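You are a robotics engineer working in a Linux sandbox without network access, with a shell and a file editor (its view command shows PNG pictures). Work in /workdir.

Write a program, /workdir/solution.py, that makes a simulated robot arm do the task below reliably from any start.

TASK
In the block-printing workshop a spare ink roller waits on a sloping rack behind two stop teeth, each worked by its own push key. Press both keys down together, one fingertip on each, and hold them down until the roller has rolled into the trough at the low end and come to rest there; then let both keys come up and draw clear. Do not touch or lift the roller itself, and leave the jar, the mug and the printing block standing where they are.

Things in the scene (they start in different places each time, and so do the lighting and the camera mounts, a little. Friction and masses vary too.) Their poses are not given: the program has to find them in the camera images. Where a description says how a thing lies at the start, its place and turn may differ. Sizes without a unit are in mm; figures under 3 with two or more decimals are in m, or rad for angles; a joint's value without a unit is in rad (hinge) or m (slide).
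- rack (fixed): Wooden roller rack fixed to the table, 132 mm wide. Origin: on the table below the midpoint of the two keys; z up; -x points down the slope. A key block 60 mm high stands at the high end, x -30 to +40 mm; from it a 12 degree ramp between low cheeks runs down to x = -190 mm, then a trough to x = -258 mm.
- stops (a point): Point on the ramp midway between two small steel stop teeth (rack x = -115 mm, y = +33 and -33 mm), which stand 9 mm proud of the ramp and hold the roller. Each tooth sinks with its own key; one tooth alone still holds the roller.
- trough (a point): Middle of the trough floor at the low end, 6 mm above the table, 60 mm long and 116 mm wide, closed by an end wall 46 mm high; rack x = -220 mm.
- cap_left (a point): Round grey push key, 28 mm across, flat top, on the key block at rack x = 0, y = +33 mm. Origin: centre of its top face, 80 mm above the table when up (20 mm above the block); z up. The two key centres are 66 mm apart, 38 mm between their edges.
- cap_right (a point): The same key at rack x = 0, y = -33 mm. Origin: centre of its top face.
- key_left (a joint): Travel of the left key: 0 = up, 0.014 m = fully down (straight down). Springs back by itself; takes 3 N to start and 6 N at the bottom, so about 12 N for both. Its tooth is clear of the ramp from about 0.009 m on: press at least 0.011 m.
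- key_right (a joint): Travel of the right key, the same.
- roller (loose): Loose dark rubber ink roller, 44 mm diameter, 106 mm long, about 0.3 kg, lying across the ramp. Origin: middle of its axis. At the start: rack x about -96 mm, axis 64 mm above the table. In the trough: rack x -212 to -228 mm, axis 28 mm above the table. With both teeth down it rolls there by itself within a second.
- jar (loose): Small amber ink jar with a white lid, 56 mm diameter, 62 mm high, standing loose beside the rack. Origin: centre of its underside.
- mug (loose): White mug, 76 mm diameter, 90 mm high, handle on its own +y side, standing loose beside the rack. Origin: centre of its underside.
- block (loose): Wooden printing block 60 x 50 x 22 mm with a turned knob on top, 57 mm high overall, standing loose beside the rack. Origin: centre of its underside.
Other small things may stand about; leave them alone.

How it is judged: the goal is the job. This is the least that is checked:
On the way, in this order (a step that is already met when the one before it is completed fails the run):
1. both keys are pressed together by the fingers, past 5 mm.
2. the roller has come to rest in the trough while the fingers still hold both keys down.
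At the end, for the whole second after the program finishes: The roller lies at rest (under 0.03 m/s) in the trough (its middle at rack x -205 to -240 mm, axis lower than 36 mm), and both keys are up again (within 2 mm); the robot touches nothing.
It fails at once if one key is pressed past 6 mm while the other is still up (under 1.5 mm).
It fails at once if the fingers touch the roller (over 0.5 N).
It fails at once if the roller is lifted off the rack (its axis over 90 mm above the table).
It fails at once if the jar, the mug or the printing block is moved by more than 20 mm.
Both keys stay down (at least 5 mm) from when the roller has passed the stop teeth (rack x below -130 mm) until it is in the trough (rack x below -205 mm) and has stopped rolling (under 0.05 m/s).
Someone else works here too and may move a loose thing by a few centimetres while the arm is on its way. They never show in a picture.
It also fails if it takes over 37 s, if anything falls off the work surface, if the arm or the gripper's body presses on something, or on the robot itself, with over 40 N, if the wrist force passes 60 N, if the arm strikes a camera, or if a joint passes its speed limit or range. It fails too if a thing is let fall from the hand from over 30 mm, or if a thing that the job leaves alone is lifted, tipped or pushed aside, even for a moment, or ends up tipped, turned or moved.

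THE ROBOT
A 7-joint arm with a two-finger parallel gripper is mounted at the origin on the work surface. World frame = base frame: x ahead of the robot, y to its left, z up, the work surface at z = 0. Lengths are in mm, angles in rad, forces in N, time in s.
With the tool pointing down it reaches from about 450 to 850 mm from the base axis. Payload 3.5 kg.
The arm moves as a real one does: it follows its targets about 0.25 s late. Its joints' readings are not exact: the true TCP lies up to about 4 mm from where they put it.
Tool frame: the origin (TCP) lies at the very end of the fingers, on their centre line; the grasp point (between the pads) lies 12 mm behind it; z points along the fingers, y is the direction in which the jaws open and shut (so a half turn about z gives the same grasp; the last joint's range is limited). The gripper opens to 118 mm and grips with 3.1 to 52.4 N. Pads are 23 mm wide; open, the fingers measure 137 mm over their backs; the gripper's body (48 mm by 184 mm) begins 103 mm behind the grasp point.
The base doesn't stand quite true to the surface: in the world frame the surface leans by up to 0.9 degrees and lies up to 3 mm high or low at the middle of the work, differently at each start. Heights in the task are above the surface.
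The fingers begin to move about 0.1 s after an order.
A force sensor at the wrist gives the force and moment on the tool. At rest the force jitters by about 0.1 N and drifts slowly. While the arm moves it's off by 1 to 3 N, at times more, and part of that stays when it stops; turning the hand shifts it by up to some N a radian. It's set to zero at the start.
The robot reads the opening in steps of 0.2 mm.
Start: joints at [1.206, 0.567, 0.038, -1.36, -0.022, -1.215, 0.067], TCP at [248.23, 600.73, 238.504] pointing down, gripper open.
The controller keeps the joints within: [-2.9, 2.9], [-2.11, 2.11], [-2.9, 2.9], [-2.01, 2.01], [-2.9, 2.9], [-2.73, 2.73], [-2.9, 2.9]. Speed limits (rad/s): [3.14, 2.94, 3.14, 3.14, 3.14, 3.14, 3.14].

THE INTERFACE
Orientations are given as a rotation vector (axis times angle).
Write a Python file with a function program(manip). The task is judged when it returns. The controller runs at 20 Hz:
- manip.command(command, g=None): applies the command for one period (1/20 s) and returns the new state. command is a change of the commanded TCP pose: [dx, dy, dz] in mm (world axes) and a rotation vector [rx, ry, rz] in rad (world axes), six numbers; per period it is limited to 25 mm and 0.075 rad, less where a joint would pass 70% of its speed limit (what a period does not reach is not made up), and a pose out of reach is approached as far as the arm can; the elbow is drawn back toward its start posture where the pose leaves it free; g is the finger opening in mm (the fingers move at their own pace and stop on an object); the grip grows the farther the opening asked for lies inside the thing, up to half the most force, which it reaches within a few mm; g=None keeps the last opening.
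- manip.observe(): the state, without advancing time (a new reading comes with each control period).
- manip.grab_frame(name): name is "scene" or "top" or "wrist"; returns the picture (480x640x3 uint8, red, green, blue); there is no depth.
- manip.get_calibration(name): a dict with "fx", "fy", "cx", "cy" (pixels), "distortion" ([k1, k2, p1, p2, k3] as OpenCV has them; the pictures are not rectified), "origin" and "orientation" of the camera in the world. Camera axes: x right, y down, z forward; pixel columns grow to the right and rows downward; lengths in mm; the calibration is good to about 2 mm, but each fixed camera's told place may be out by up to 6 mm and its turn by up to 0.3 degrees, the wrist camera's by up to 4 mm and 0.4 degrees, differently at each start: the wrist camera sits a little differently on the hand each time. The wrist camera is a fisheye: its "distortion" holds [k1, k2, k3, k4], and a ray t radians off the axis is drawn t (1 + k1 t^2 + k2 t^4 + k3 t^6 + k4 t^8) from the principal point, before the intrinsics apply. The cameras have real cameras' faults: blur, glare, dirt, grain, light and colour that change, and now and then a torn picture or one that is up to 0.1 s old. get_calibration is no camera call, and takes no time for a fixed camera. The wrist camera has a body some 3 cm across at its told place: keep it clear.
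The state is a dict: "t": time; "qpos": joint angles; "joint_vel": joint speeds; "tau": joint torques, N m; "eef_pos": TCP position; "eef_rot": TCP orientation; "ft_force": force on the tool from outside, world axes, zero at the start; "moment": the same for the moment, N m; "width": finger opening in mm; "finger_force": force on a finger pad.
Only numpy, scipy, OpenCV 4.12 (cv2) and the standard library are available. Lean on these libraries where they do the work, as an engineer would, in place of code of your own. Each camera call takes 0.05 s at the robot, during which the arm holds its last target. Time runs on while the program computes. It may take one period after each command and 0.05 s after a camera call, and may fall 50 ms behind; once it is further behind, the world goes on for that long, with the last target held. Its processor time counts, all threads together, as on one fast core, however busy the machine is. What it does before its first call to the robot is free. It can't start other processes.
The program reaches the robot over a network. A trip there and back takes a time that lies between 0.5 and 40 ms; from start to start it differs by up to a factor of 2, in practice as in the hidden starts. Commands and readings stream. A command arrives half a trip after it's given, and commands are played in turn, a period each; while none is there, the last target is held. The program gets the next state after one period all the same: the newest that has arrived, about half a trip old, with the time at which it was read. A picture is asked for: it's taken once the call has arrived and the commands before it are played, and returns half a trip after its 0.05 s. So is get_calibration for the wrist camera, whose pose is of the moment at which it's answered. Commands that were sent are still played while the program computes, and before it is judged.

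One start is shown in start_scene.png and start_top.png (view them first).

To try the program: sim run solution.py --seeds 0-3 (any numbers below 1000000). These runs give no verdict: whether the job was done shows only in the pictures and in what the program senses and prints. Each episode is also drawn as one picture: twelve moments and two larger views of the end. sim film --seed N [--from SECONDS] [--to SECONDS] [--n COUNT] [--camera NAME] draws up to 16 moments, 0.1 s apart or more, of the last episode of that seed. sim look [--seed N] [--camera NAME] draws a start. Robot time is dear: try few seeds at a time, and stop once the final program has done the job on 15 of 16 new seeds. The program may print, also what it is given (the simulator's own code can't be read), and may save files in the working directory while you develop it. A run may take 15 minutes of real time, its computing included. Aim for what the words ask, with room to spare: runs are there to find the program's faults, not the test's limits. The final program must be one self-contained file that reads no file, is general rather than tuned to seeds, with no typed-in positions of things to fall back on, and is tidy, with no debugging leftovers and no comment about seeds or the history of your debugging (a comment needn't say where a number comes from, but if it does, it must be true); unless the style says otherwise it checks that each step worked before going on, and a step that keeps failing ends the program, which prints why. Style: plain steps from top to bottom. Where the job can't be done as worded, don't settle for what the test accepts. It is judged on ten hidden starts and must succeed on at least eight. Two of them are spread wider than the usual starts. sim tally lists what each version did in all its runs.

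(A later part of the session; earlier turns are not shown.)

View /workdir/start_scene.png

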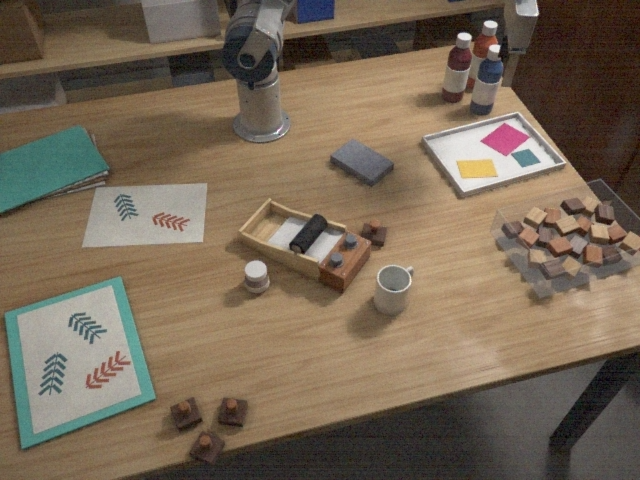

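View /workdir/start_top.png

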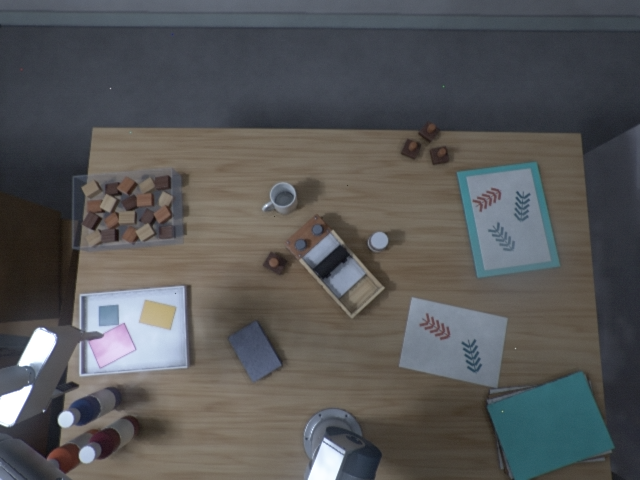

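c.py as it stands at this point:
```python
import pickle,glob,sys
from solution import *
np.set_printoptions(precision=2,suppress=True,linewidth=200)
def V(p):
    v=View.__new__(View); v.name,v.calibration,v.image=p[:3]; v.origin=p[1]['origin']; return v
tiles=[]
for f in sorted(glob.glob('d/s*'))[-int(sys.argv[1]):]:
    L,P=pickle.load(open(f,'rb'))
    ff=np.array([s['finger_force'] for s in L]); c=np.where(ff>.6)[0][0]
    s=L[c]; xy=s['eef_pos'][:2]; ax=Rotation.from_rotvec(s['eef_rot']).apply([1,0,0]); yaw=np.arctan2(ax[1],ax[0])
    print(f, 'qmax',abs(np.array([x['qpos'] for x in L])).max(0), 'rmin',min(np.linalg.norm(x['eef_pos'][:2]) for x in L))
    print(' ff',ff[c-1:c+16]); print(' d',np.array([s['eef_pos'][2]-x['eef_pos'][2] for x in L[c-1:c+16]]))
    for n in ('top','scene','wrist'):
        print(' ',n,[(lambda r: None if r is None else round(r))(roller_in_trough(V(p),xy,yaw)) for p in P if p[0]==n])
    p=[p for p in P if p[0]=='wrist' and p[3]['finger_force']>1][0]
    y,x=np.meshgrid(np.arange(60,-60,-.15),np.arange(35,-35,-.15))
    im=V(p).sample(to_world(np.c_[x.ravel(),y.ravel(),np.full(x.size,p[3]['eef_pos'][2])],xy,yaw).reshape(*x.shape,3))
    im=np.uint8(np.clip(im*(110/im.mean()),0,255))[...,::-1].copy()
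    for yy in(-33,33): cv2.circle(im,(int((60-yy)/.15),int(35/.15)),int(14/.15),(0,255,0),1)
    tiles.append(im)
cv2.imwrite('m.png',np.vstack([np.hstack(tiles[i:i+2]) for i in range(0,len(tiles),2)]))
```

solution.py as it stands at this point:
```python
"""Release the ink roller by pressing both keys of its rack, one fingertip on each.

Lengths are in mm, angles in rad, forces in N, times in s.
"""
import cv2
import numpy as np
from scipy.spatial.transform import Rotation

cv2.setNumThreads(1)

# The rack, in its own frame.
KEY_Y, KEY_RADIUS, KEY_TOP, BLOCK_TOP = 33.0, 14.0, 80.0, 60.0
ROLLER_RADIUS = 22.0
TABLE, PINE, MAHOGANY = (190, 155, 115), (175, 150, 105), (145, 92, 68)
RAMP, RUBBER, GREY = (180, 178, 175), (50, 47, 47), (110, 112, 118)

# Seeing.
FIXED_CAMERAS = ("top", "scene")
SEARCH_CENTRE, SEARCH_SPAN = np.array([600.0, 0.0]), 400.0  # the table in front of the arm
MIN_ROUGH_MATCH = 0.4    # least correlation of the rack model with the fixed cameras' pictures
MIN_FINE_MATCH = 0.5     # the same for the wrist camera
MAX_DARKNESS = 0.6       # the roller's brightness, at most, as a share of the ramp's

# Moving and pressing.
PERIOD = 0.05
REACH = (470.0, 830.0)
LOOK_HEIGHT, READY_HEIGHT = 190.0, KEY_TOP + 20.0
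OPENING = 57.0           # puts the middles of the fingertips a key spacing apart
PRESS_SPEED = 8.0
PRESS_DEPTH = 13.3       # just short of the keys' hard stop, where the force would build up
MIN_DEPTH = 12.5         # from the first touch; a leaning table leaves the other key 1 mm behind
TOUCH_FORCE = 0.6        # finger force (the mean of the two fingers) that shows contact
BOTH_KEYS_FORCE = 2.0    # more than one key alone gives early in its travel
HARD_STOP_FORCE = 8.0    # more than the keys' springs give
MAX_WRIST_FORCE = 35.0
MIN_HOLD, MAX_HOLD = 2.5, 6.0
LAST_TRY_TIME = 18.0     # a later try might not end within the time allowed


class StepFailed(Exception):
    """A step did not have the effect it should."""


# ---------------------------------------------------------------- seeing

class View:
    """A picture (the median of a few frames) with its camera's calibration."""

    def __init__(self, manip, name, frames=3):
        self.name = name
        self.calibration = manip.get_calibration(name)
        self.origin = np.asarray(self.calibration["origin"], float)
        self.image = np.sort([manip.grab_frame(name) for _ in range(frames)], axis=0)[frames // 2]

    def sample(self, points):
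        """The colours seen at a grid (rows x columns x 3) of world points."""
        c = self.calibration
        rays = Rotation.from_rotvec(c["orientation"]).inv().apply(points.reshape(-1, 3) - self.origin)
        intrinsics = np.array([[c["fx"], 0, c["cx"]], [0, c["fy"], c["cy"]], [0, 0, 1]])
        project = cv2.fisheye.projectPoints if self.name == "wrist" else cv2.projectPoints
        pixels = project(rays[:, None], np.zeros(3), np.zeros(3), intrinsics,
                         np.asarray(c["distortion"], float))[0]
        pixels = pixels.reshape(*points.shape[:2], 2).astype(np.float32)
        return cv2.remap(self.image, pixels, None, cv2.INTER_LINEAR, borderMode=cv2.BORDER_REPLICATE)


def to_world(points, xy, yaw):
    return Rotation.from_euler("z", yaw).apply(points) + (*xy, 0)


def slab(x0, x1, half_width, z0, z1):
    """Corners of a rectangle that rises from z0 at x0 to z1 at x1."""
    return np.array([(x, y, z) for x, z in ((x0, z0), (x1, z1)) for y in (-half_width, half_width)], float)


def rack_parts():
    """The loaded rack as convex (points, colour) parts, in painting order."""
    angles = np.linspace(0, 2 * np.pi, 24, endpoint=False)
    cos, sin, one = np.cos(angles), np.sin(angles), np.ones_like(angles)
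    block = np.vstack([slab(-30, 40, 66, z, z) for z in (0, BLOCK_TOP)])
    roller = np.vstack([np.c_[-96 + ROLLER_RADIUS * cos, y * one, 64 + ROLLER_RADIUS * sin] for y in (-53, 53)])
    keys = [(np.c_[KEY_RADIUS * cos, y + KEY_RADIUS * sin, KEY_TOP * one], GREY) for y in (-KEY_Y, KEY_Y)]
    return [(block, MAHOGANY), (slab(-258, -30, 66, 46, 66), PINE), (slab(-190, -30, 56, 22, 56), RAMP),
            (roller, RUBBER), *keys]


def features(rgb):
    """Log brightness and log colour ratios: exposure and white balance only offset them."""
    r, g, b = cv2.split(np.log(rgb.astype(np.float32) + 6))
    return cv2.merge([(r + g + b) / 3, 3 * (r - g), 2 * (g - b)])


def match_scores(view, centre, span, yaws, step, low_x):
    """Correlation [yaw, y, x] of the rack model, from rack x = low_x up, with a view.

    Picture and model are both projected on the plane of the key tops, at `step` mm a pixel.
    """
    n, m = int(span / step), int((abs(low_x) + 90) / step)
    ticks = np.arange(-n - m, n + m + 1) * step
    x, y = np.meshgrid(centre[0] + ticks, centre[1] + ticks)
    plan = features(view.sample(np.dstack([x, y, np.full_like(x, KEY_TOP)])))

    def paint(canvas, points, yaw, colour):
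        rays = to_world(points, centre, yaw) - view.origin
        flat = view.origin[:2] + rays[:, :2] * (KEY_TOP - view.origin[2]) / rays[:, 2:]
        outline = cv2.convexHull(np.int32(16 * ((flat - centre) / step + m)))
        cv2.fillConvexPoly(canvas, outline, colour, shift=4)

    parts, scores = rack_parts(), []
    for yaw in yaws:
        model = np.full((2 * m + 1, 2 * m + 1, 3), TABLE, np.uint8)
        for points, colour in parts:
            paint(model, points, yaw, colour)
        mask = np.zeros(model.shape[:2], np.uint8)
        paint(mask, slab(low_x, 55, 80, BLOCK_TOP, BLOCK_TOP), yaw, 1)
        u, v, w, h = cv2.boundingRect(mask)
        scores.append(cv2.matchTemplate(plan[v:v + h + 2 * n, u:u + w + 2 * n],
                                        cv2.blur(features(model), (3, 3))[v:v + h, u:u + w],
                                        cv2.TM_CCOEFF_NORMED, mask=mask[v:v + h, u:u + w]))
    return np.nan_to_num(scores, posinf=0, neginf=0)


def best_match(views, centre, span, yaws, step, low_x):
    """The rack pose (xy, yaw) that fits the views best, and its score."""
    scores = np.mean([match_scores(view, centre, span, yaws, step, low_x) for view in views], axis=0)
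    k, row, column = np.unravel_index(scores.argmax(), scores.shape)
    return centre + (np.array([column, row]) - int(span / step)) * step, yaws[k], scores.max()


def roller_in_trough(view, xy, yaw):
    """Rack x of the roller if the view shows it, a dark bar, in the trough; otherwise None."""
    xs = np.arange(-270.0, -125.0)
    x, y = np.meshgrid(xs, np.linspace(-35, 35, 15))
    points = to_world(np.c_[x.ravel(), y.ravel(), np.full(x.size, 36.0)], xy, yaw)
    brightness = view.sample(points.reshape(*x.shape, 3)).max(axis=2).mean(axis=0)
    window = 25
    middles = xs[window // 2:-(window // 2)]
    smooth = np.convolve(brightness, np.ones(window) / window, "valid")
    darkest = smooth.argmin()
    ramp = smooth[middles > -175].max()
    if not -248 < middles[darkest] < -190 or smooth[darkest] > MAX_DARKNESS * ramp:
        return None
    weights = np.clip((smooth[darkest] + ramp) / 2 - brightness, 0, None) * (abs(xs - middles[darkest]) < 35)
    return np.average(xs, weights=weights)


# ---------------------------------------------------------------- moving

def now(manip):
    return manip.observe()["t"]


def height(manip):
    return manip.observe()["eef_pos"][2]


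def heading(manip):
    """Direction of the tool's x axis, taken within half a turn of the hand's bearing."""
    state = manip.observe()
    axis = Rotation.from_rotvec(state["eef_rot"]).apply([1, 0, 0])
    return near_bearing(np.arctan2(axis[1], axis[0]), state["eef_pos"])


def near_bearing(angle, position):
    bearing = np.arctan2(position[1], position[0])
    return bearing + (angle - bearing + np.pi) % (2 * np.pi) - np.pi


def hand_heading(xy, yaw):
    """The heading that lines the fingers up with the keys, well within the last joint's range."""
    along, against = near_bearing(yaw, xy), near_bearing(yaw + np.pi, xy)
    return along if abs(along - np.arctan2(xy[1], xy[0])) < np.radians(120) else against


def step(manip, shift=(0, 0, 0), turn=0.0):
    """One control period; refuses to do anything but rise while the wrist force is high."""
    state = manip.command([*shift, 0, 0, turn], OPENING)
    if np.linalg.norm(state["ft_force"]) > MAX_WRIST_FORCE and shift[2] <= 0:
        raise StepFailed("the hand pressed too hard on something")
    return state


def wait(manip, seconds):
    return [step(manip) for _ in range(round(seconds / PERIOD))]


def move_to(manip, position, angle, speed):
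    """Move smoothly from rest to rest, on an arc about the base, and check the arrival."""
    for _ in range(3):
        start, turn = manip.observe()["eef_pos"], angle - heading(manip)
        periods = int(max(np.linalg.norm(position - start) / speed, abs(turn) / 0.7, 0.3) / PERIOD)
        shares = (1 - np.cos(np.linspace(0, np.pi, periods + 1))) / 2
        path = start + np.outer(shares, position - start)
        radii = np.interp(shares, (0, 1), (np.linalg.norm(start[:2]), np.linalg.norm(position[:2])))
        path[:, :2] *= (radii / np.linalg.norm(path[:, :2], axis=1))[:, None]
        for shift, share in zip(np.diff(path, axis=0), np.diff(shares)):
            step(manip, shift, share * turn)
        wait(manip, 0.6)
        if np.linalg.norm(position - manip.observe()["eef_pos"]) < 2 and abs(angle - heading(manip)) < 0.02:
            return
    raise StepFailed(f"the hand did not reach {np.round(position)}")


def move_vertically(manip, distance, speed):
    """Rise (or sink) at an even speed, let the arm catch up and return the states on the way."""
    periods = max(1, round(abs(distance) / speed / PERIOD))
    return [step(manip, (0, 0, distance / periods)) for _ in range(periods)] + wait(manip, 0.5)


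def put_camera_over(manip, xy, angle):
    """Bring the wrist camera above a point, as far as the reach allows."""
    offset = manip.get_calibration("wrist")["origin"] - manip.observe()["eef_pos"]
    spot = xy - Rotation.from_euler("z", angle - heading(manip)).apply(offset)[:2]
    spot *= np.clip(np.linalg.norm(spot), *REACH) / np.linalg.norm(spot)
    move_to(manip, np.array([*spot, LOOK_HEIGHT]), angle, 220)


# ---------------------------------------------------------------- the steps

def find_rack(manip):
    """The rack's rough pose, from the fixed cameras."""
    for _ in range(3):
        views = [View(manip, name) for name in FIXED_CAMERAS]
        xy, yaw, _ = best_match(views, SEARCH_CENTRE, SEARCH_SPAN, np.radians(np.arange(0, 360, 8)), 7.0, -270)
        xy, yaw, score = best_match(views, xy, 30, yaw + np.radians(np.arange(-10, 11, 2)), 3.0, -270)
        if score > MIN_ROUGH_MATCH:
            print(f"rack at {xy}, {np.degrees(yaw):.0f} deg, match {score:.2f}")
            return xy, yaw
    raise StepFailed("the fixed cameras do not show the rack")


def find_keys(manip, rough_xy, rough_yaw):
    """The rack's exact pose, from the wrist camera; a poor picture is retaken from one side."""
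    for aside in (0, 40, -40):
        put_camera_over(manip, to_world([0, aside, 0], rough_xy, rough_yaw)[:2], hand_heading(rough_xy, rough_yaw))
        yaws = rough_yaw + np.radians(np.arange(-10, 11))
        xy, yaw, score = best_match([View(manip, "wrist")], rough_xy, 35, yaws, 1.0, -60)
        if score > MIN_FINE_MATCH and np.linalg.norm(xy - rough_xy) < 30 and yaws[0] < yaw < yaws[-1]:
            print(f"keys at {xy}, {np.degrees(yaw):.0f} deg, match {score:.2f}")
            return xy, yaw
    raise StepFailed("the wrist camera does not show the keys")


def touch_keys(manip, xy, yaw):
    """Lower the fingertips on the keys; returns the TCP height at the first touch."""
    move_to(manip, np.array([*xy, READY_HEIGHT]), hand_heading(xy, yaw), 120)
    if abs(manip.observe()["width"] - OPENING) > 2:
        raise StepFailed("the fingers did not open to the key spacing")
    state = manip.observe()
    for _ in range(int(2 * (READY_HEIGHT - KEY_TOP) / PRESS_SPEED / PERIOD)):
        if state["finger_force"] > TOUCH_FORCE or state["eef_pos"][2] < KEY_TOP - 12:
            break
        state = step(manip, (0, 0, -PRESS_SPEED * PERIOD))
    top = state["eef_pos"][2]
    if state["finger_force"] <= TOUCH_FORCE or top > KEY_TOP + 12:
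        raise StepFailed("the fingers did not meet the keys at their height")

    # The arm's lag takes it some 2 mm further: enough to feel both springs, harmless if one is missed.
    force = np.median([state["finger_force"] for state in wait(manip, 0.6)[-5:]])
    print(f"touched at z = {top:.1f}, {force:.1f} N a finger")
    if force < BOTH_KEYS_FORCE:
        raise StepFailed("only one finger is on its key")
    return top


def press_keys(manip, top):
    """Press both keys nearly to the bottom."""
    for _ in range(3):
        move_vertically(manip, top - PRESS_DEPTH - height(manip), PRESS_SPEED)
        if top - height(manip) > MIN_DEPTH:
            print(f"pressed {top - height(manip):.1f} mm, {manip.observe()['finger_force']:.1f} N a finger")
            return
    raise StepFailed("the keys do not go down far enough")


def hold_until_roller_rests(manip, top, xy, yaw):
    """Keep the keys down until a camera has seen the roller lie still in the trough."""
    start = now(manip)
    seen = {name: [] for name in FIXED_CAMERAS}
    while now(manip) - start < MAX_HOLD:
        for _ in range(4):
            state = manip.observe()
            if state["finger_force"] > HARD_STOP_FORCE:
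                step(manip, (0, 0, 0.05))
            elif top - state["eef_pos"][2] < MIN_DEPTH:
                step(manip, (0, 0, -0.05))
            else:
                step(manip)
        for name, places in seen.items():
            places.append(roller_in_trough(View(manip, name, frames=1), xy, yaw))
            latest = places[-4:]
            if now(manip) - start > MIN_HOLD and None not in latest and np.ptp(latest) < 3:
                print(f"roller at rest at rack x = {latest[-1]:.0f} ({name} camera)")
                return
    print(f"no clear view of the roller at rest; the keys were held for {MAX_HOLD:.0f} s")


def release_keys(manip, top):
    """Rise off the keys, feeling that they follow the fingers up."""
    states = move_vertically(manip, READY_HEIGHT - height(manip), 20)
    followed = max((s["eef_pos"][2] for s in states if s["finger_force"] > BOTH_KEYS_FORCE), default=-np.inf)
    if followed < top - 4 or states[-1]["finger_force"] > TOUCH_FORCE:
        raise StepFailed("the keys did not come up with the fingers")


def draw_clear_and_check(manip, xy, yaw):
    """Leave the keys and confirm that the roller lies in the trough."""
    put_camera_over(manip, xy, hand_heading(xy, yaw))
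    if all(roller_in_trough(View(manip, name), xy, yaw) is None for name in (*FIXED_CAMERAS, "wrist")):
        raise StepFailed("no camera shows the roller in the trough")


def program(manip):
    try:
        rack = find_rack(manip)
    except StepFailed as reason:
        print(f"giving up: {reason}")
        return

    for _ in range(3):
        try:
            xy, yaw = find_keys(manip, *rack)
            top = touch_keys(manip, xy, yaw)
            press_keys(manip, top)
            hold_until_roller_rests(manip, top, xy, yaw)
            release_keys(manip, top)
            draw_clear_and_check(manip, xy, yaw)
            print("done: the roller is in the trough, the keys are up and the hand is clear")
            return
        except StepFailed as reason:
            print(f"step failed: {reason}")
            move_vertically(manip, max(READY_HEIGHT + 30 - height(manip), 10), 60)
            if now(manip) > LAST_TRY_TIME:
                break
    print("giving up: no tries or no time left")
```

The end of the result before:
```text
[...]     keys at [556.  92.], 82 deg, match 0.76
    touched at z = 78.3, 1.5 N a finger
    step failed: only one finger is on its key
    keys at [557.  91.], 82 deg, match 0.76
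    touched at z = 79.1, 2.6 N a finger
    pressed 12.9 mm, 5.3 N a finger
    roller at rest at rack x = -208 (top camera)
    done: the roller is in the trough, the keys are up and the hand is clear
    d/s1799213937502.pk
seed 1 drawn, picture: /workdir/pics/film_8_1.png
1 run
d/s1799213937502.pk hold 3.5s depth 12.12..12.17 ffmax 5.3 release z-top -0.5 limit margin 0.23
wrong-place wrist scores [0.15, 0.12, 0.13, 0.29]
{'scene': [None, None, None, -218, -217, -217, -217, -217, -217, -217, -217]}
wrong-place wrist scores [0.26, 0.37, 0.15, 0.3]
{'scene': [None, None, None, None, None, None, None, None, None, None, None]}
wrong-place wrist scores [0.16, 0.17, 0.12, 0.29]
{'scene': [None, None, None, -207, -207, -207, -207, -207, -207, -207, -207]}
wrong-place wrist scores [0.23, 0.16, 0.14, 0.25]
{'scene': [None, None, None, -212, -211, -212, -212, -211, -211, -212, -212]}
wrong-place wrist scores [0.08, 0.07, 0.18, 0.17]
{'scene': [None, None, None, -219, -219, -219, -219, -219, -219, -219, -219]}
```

```bash
cd /workdir; cat > f.py <<'E'
import pickle,glob
from solution import *
np.set_printoptions(precision=0,suppress=True,linewidth=220)
def V(p):
    v=View.__new__(View); v.name,v.calibration,v.image=p[:3]; v.origin=p[1]['origin']; return v
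for f in sorted(glob.glob('d/s*'))[:4]:
    L,P=pickle.load(open(f,'rb'))
    s=[x for x in L if x['finger_force']>4][0]; xy=s['eef_pos'][:2]; ax=Rotation.from_rotvec(s['eef_rot']).apply([1,0,0]); yaw=np.arctan2(ax[1],ax[0])
    for n in ('top','scene','wrist'):
      for i in (0,-1):
        v=V([p for p in P if p[0]==n][i])
        xs=np.arange(-270.,-125,6); x,y=np.meshgrid(xs,np.linspace(-35,35,15))
        b=v.sample(to_world(np.c_[x.ravel(),y.ravel(),np.full(x.size,36.)],xy,yaw).reshape(*x.shape,3)).max(2).mean(0)
        if not(n=='wrist' and i): print(n[:3],i,b)
E
python3 f.py
```

```text
top 0 [156. 133. 115. 107. 154. 165. 135. 134. 140. 146. 155. 158. 155. 146. 124. 106. 168. 181. 183. 184. 182. 180. 178. 171. 152.]
top -1 [153. 130. 113. 105. 149. 147.  91.  52.  38.  40.  40.  41.  42.  43.  48.  60. 139. 158. 175. 178. 177. 177. 178. 178. 179.]
sce 0 [122. 110. 103. 164. 173. 163. 159. 164. 167. 176. 172. 171. 162. 119. 135. 182. 183. 185. 187. 186. 184. 181. 171. 149. 128.]
sce -1 [123. 112. 105. 165. 157.  67.  43.  46.  49.  49.  51.  52.  56.  76. 114. 168. 175. 181. 184. 183. 184. 184. 185. 186. 188.]
wri 0 [81. 88. 87. 65. 60. 64. 52. 59. 62. 69. 71. 78. 69. 71. 63. 81. 82. 84. 85. 86. 86. 82. 72. 68.  9.]
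top 0 [ 91.  82.  77.  74. 107. 147. 130. 135. 140. 140. 145. 142. 135. 110.  91.  84. 133. 137. 135. 135. 131. 124. 116. 107.  98.]
top -1 [ 95.  87.  82.  80. 114. 150.  74.  60.  42.  19.  24.  30.  31.  34.  35.  53. 115. 131. 139. 148. 150. 147. 146. 144. 139.]
sce 0 [166. 160. 152. 166. 190. 177. 177. 168. 143. 136. 146. 158. 163. 175. 172. 166. 152. 170. 181. 178. 176. 173. 165. 154.  78.]
sce -1 [166. 159. 152. 164. 180. 148. 145. 141. 111.  50.  44.  44.  44.  45.  46.  43.  37. 118. 149. 161. 171. 176. 177. 174. 168.]
wri 0 [140. 134. 159. 151. 135. 137. 122. 107. 116. 125. 131. 137. 136. 134. 128. 112. 134. 133. 134. 140. 138. 128. 119. 114.  50.]
top 0 [ 96.  93.  97. 147. 155. 141. 149. 153. 158. 145. 133. 104.  97.  84. 115. 132. 125. 116. 110. 107. 103. 101.  99.  94.  92.]
top -1 [ 98.  94.  98. 147. 114.  63.  57.  27.  29.  36.  39.  43.  46.  48. 100. 132. 139. 145. 150. 150. 149. 150. 149. 144. 143.]
sce 0 [137. 133. 127. 155. 179. 167. 125. 129. 132. 138. 143. 130. 125. 104.  91. 116. 145. 139. 133. 127. 123. 120. 116. 112. 108.]
sce -1 [141. 137. 131. 142. 145. 124.  74.  64.  41.  46.  45.  46.  47.  49.  49.  91. 128. 134. 144. 150. 151. 151. 153. 154. 154.]
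wri 0 [ 84.  81. 113. 123. 122. 114. 105. 102.  91. 110. 113. 120. 114.  91.  74.  68.  99.  95.  88.  82.  76.  75.  73.  71.   4.]
top 0 [ 80.  76.  92. 143. 134. 142. 143. 146. 140. 143. 137. 113.  87.  81. 146. 152. 150. 147. 145. 143. 134. 123. 111. 100.  94.]
top -1 [ 80.  76.  92. 143.  82.  57.  30.  25.  32.  35.  38.  40.  41.  59. 135. 150. 155. 161. 163. 166. 168. 168. 168. 166. 161.]
sce 0 [188. 206. 206. 198. 188. 170. 152. 161. 176. 189. 181. 187. 182. 171. 184. 216. 215. 214. 213. 206. 198. 165.  68.  60.  66.]
sce -1 [208. 217. 189. 179. 173.  99.  62.  63.  65.  65.  65.  66.  57.  55. 129. 201. 214. 221. 224. 225. 227. 227. 227. 222. 185.]
wri 0 [131. 143. 150. 153. 135. 131. 116.  98. 112. 117. 124. 124. 127. 122. 106. 135. 139. 139. 142. 148. 147. 142. 132. 115.  17.]
```

```bash
cd /workdir; sed -i 's/-248 < middles\[darkest\] < -190/-248 < middles[darkest] < -180/; s/smooth\[middles > -175\]/smooth[middles > -170]/' solution.py; python3 c.py 4 2>&1 | grep -E "top|scene|wrist"; sim run solution.py --seeds 100-107
```

```text
  top [None, None, None, -204, -205, -205, -205, -205, -205, -205, -205, -205, -205, -205, -205]
  scene [None, None, None, -194, -194, -194, -194, -194, -194, -194, -194]
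  wrist [None, None, None, None]
  top [None, None, None, -213, -213, -213, -213, -213, -213, -213, -213, -213, -215, -215, -215]
  scene [None, None, None, -207, -207, -207, -207, -207, -207, -207, -207]
  wrist [None, None, None, None]
  top [None, None, None, -218, -218, -218, -218, -218, -217, -218, -218, -218, -218, -218, -218]
  scene [None, None, None, -212, -212, -212, -212, -212, -212, -212, -212]
  wrist [None, None, None, None]
  top [None, None, None, None, None, None, None, None, None, None, None, None, None, None, None]
  scene [None, None, None, None, None, None, None, None, None, None, None]
  wrist [None, None, None, -200, None, None, None]
seed 100: ran (20.6 s, 1.82 s of it while the program computed)
  peaks (forces smoothed over 0.04 s; joint_speed as a share of its limit): {'wrist_N': 11.23, 'joint_speed': 0.19}
  printed:
    rack at [681.  94.], 26 deg, match 0.73
    keys at [678.  95.], 28 deg, match 0.69
    touched at z = 76.8, 2.6 N a finger
    pressed 12.5 mm, 5.3 N a finger
    roller at rest at rack x = -214 (top camera)
    done: the roller is in the trough, the keys are up and the hand is clear
seed 101: ran (20.26 s, 1.72 s of it while the program computed)
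  peaks (forces smoothed over 0.04 s; joint_speed as a share of its limit): {'wrist_N': 10.91, 'joint_speed': 0.18}
  printed:
    rack at [639. 195.], 60 deg, match 0.77
    keys at [635. 193.], 61 deg, match 0.75
    touched at z = 76.4, 2.7 N a finger
    pressed 12.6 mm, 5.3 N a finger
    roller at rest at rack x = -219 (top camera)
    done: the roller is in the trough, the keys are up and the hand is clear
seed 102: ran (20.28 s, 1.85 s of it while the program computed)
  peaks (forces smoothed over 0.04 s; joint_speed as a share of its limit): {'wrist_N': 11.14, 'joint_speed': 0.19}
  printed:
    rack at [582. 129.], 42 deg, match 0.76
    keys at [580. 126.], 43 deg, match 0.75
    touched at z = 77.6, 2.7 N a finger
    pressed 12.7 mm, 5.3 N a finger
    roller at rest at rack x = -220 (top camera)
    done: the roller is in the trough, the keys are up and the hand is clear
seed 103: ran (21.19 s, 1.8 s of it while the program computed)
  peaks (forces smoothed over 0.04 s; joint_speed as a share of its limit): {'wrist_N': 10.94, 'joint_speed': 0.26}
  printed:
    rack at [569.  -7.], 74 deg, match 0.64
    keys at [563.  -9.], 76 deg, match 0.78
    touched at z = 76.0, 2.7 N a finger
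    pressed 12.8 mm, 5.4 N a finger
    roller at rest at rack x = -202 (top camera)
    done: the roller is in the trough, the keys are up and the hand is clear
seed 104: ran (20.34 s, 1.9 s of it while the program computed)
  peaks (forces smoothed over 0.04 s; joint_speed as a share of its limit): {'wrist_N': 11.1, 'joint_speed': 0.19}
  printed:
    rack at [607.  84.], 32 deg, match 0.78
    keys at [604.  82.], 33 deg, match 0.84
    touched at z = 78.4, 2.6 N a finger
    pressed 12.7 mm, 5.2 N a finger
    roller at rest at rack x = -225 (top camera)
    done: the roller is in the trough, the keys are up and the hand is clear
seed 105: ran (19.74 s, 1.96 s of it while the program computed)
  peaks (forces smoothed over 0.04 s; joint_speed as a share of its limit): {'wrist_N': 10.9, 'joint_speed': 0.18}
  printed:
    rack at [596. 143.], 52 deg, match 0.68
    keys at [594. 139.], 56 deg, match 0.78
    touched at z = 81.2, 2.6 N a finger
    pressed 12.7 mm, 5.3 N a finger
    roller at rest at rack x = -202 (top camera)
    done: the roller is in the trough, the keys are up and the hand is clear
seed 106: ran (22.95 s, 1.95 s of it while the program computed)
  peaks (forces smoothed over 0.04 s; joint_speed as a share of its limit): {'wrist_N': 11.3, 'joint_speed': 0.23}
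  printed:
    rack at [548. -67.], 54 deg, match 0.78
    keys at [548. -65.], 53 deg, match 0.80
    touched at z = 77.3, 2.7 N a finger
    pressed 12.8 mm, 5.3 N a finger
    roller at rest at rack x = -214 (top camera)
    done: the roller is in the trough, the keys are up and the hand is clear
seed 107: ran (20.32 s, 1.93 s of it while the program computed)
  peaks (forces smoothed over 0.04 s; joint_speed as a share of its limit): {'wrist_N': 11.12, 'joint_speed': 0.23}
  printed:
    rack at [562. 150.], 70 deg, match 0.80
    keys at [558. 154.], 70 deg, match 0.81
    touched at z = 78.0, 2.6 N a finger
    pressed 12.8 mm, 5.3 N a finger
    roller at rest at rack x = -222 (top camera)
    done: the roller is in the trough, the keys are up and the hand is clear
seed 100 drawn, picture: /workdir/pics/film_16_100.png
seed 101 drawn, picture: /workdir/pics/film_16_101.png
seed 102 drawn, picture: /workdir/pics/film_16_102.png
seed 103 drawn, picture: /workdir/pics/film_16_103.png
seed 104 drawn, picture: /workdir/pics/film_16_104.png
seed 105 drawn, picture: /workdir/pics/film_16_105.png
seed 106 drawn, picture: /workdir/pics/film_16_106.png
seed 107 drawn, picture: /workdir/pics/film_16_107.png
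8 run
```

```bash
cd /workdir; sim run solution.py --seeds 5000-5007 | grep -v drawn; python3 -c "
import cv2,glob,numpy as np
fs=sorted(glob.glob('pics/film_*_10?.png'))+sorted(glob.glob('pics/film_*_500?.png')); print(len(fs))
T=[]
for f in fs:
    i=cv2.imread(f); z=lambda r,c: cv2.resize(i[r*225+60:r*225+185,c*300+80:c*300+230],(270,225),interpolation=cv2.INTER_CUBIC)
    T.append(np.hstack([z(0,0),z(2,0),z(2,3)]))
for k in (0,1): cv2.imwrite('m%d.png'%k,np.vstack([np.hstack(T[8*k+j:8*k+j+2]) for j in range(0,8,2)]))
cv2.imwrite('m2.png',np.vstack([np.hstack([cv2.resize(cv2.imread(f)[675:,:600],(440,330)) for f in fs[j:j+4]]) for j in range(0,16,4)]))
"; sim tally
```

View /workdir/m0.png

View /workdir/m1.png

View /workdir/m2.png

```text
seed 5000: ran (19.74 s, 1.7 s of it while the program computed)
  peaks (forces smoothed over 0.04 s; joint_speed as a share of its limit): {'wrist_N': 11.17, 'joint_speed': 0.19}
  printed:
    rack at [597. 170.], 26 deg, match 0.75
    keys at [589. 172.], 27 deg, match 0.79
    touched at z = 78.0, 2.6 N a finger
    pressed 12.6 mm, 5.3 N a finger
    roller at rest at rack x = -209 (top camera)
    done: the roller is in the trough, the keys are up and the hand is clear
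seed 5001: ran (20.17 s, 1.83 s of it while the program computed)
  peaks (forces smoothed over 0.04 s; joint_speed as a share of its limit): {'wrist_N': 10.9, 'joint_speed': 0.19}
  printed:
    rack at [635. 136.], 60 deg, match 0.79
    keys at [633. 139.], 61 deg, match 0.84
    touched at z = 79.1, 2.6 N a finger
    pressed 12.6 mm, 5.2 N a finger
    roller at rest at rack x = -216 (top camera)
    done: the roller is in the trough, the keys are up and the hand is clear
seed 5002: ran (19.42 s, 1.88 s of it while the program computed)
  peaks (forces smoothed over 0.04 s; joint_speed as a share of its limit): {'wrist_N': 11.12, 'joint_speed': 0.19}
  printed:
    rack at [645. 216.], 34 deg, match 0.78
    keys at [639. 210.], 35 deg, match 0.80
    touched at z = 80.8, 2.6 N a finger
    pressed 12.5 mm, 5.2 N a finger
    roller at rest at rack x = -215 (top camera)
    done: the roller is in the trough, the keys are up and the hand is clear
seed 5003: ran (20.51 s, 1.87 s of it while the program computed)
  peaks (forces smoothed over 0.04 s; joint_speed as a share of its limit): {'wrist_N': 11.14, 'joint_speed': 0.19}
  printed:
    rack at [604. 101.], 44 deg, match 0.78
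    keys at [599. 103.], 43 deg, match 0.79
    touched at z = 77.2, 2.7 N a finger
    pressed 12.7 mm, 5.3 N a finger
    roller at rest at rack x = -215 (top camera)
    done: the roller is in the trough, the keys are up and the hand is clear
seed 5004: ran (20.76 s, 1.88 s of it while the program computed)
  peaks (forces smoothed over 0.04 s; joint_speed as a share of its limit): {'wrist_N': 11.02, 'joint_speed': 0.22}
  printed:
    rack at [555. 115.], 64 deg, match 0.71
    keys at [555. 110.], 65 deg, match 0.77
    touched at z = 75.6, 2.7 N a finger
    pressed 12.8 mm, 5.4 N a finger
    roller at rest at rack x = -211 (top camera)
    done: the roller is in the trough, the keys are up and the hand is clear
seed 5005: ran (20.11 s, 1.77 s of it while the program computed)
  peaks (forces smoothed over 0.04 s; joint_speed as a share of its limit): {'wrist_N': 10.82, 'joint_speed': 0.19}
  printed:
    rack at [628. 160.], 60 deg, match 0.75
    keys at [633. 165.], 60 deg, match 0.79
    touched at z = 78.7, 2.6 N a finger
    pressed 12.6 mm, 5.2 N a finger
    roller at rest at rack x = -220 (top camera)
    done: the roller is in the trough, the keys are up and the hand is clear
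seed 5006: ran (20.72 s, 1.78 s of it while the program computed)
  peaks (forces smoothed over 0.04 s; joint_speed as a share of its limit): {'wrist_N': 11.0, 'joint_speed': 0.19}
  printed:
    rack at [629.  62.], 52 deg, match 0.77
    keys at [628.  57.], 52 deg, match 0.79
    touched at z = 76.8, 2.7 N a finger
    pressed 12.6 mm, 5.3 N a finger
    roller at rest at rack x = -209 (top camera)
    done: the roller is in the trough, the keys are up and the hand is clear
seed 5007: ran (20.37 s, 1.72 s of it while the program computed)
  peaks (forces smoothed over 0.04 s; joint_speed as a share of its limit): {'wrist_N': 11.36, 'joint_speed': 0.19}
  printed:
    rack at [674. 104.], 58 deg, match 0.77
    keys at [673. 106.], 59 deg, match 0.55
    touched at z = 78.3, 2.5 N a finger
    pressed 12.5 mm, 5.2 N a finger
    roller at rest at rack x = -216 (top camera)
    done: the roller is in the trough, the keys are up and the hand is clear
8 run
16
version 1, probe.py: 2 runs, on seeds 0-1; peak wrist force 0 N, highest fall 0 mm, largest shift of a thing to be left alone 0 mm
version 2, dev1.py: 1 runs, on seeds 0; peak wrist force 45 N, highest fall 7 mm, largest shift of a thing to be left alone 0 mm
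version 3, dev2.py: 4 runs, on seeds 1-4; peak wrist force 11 N, highest fall 9 mm, largest shift of a thing to be left alone 0 mm
version 4, dev3.py: 1 runs, on seeds 1; peak wrist force 11 N, highest fall 9 mm, largest shift of a thing to be left alone 0 mm
version 5, solution.py as it stands: 16 runs, on seeds 100-107,5000-5007; peak wrist force 11 N, highest fall 9 mm, largest shift of a thing to be left alone 0 mm
```

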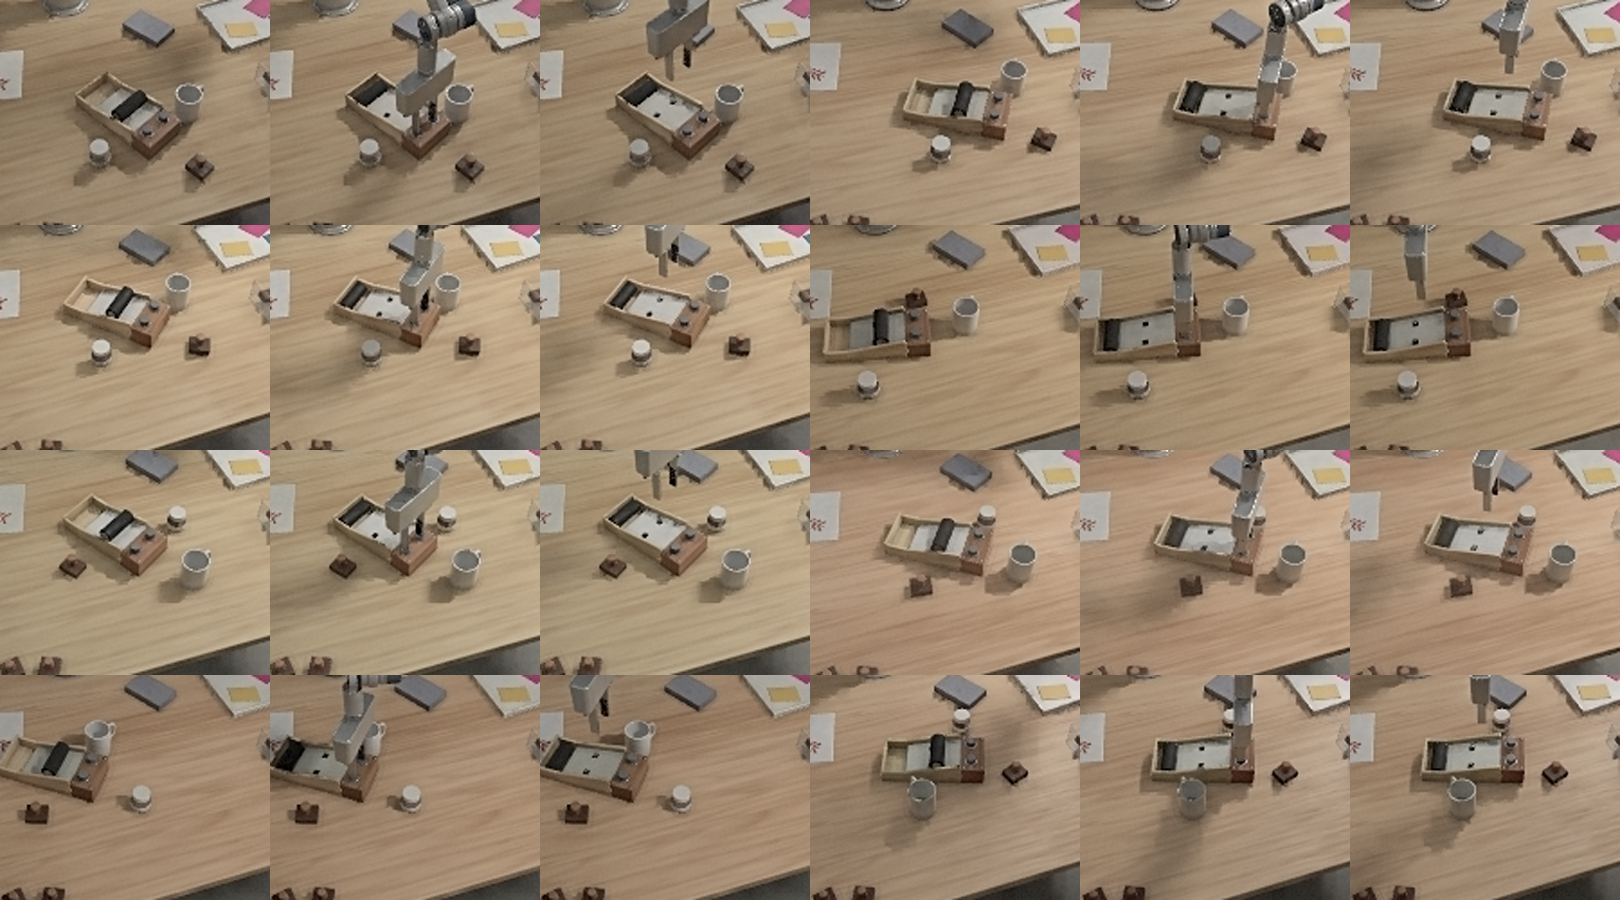

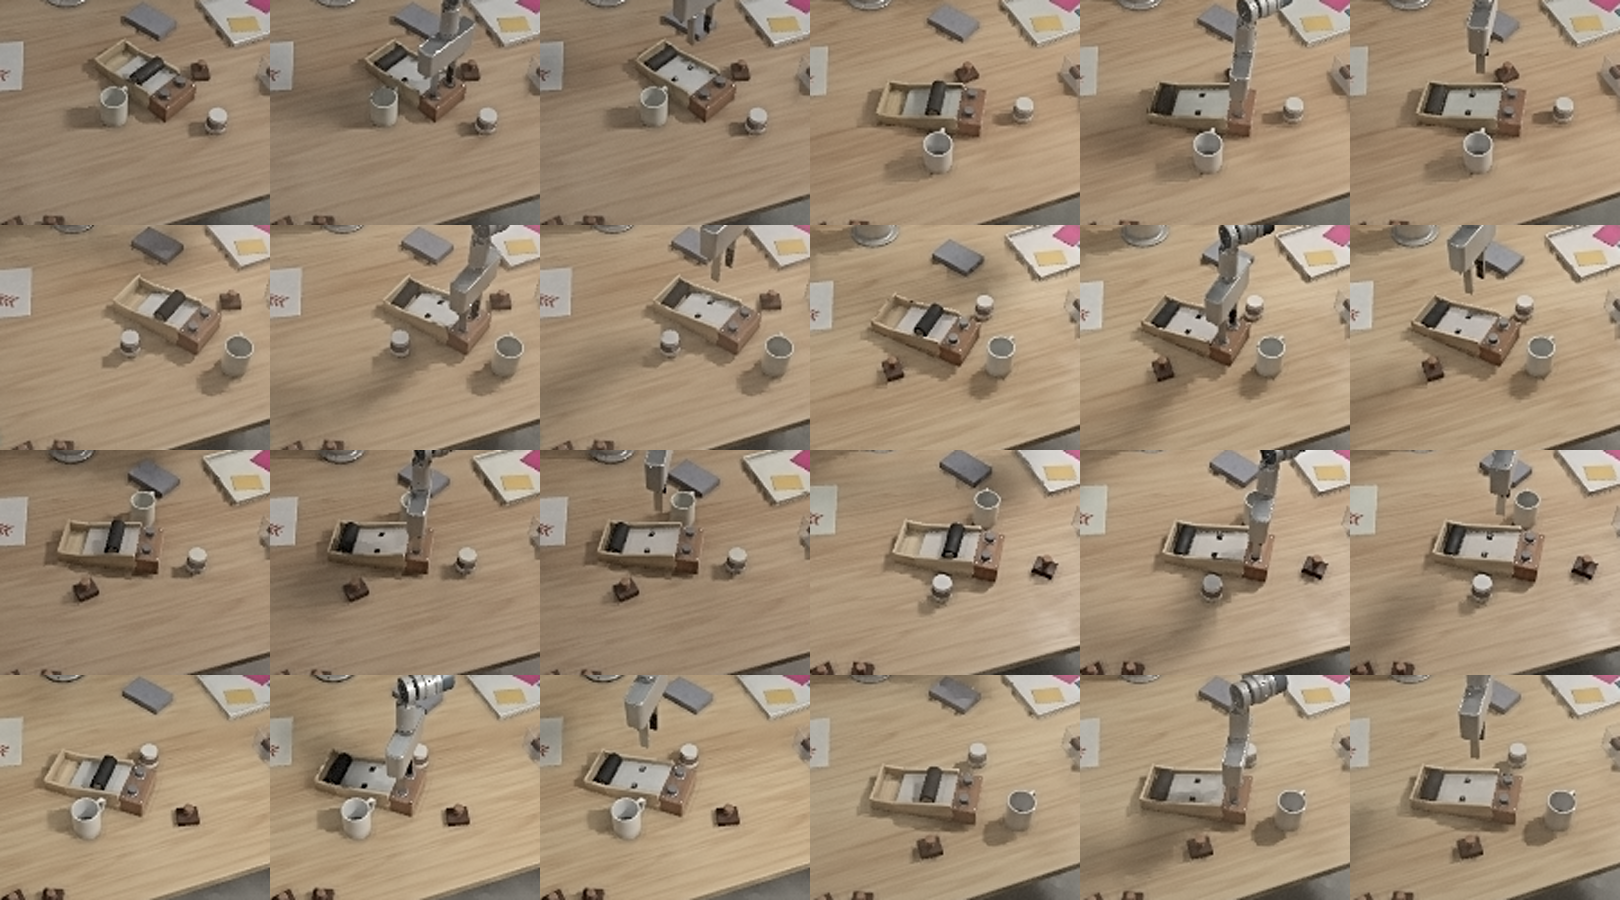

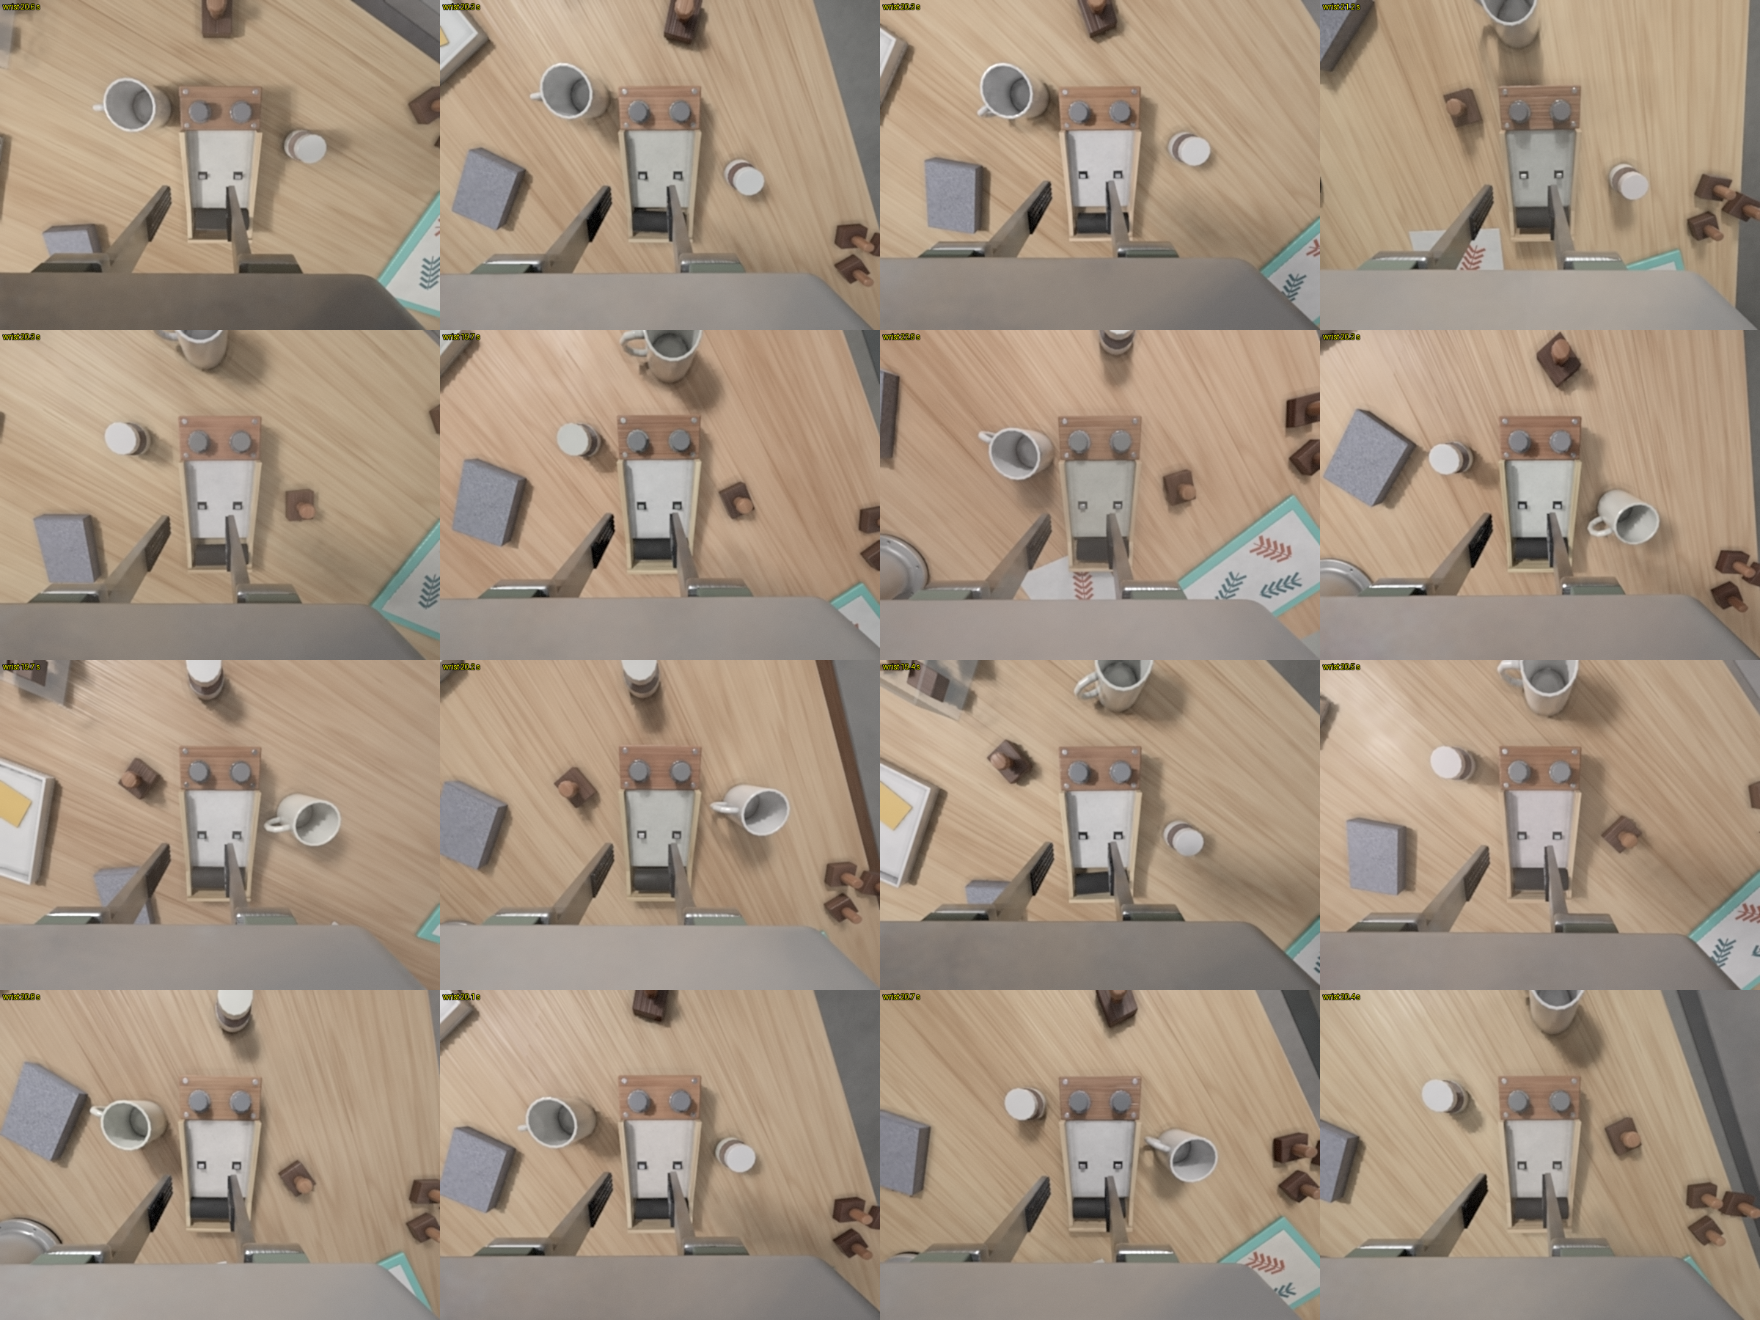

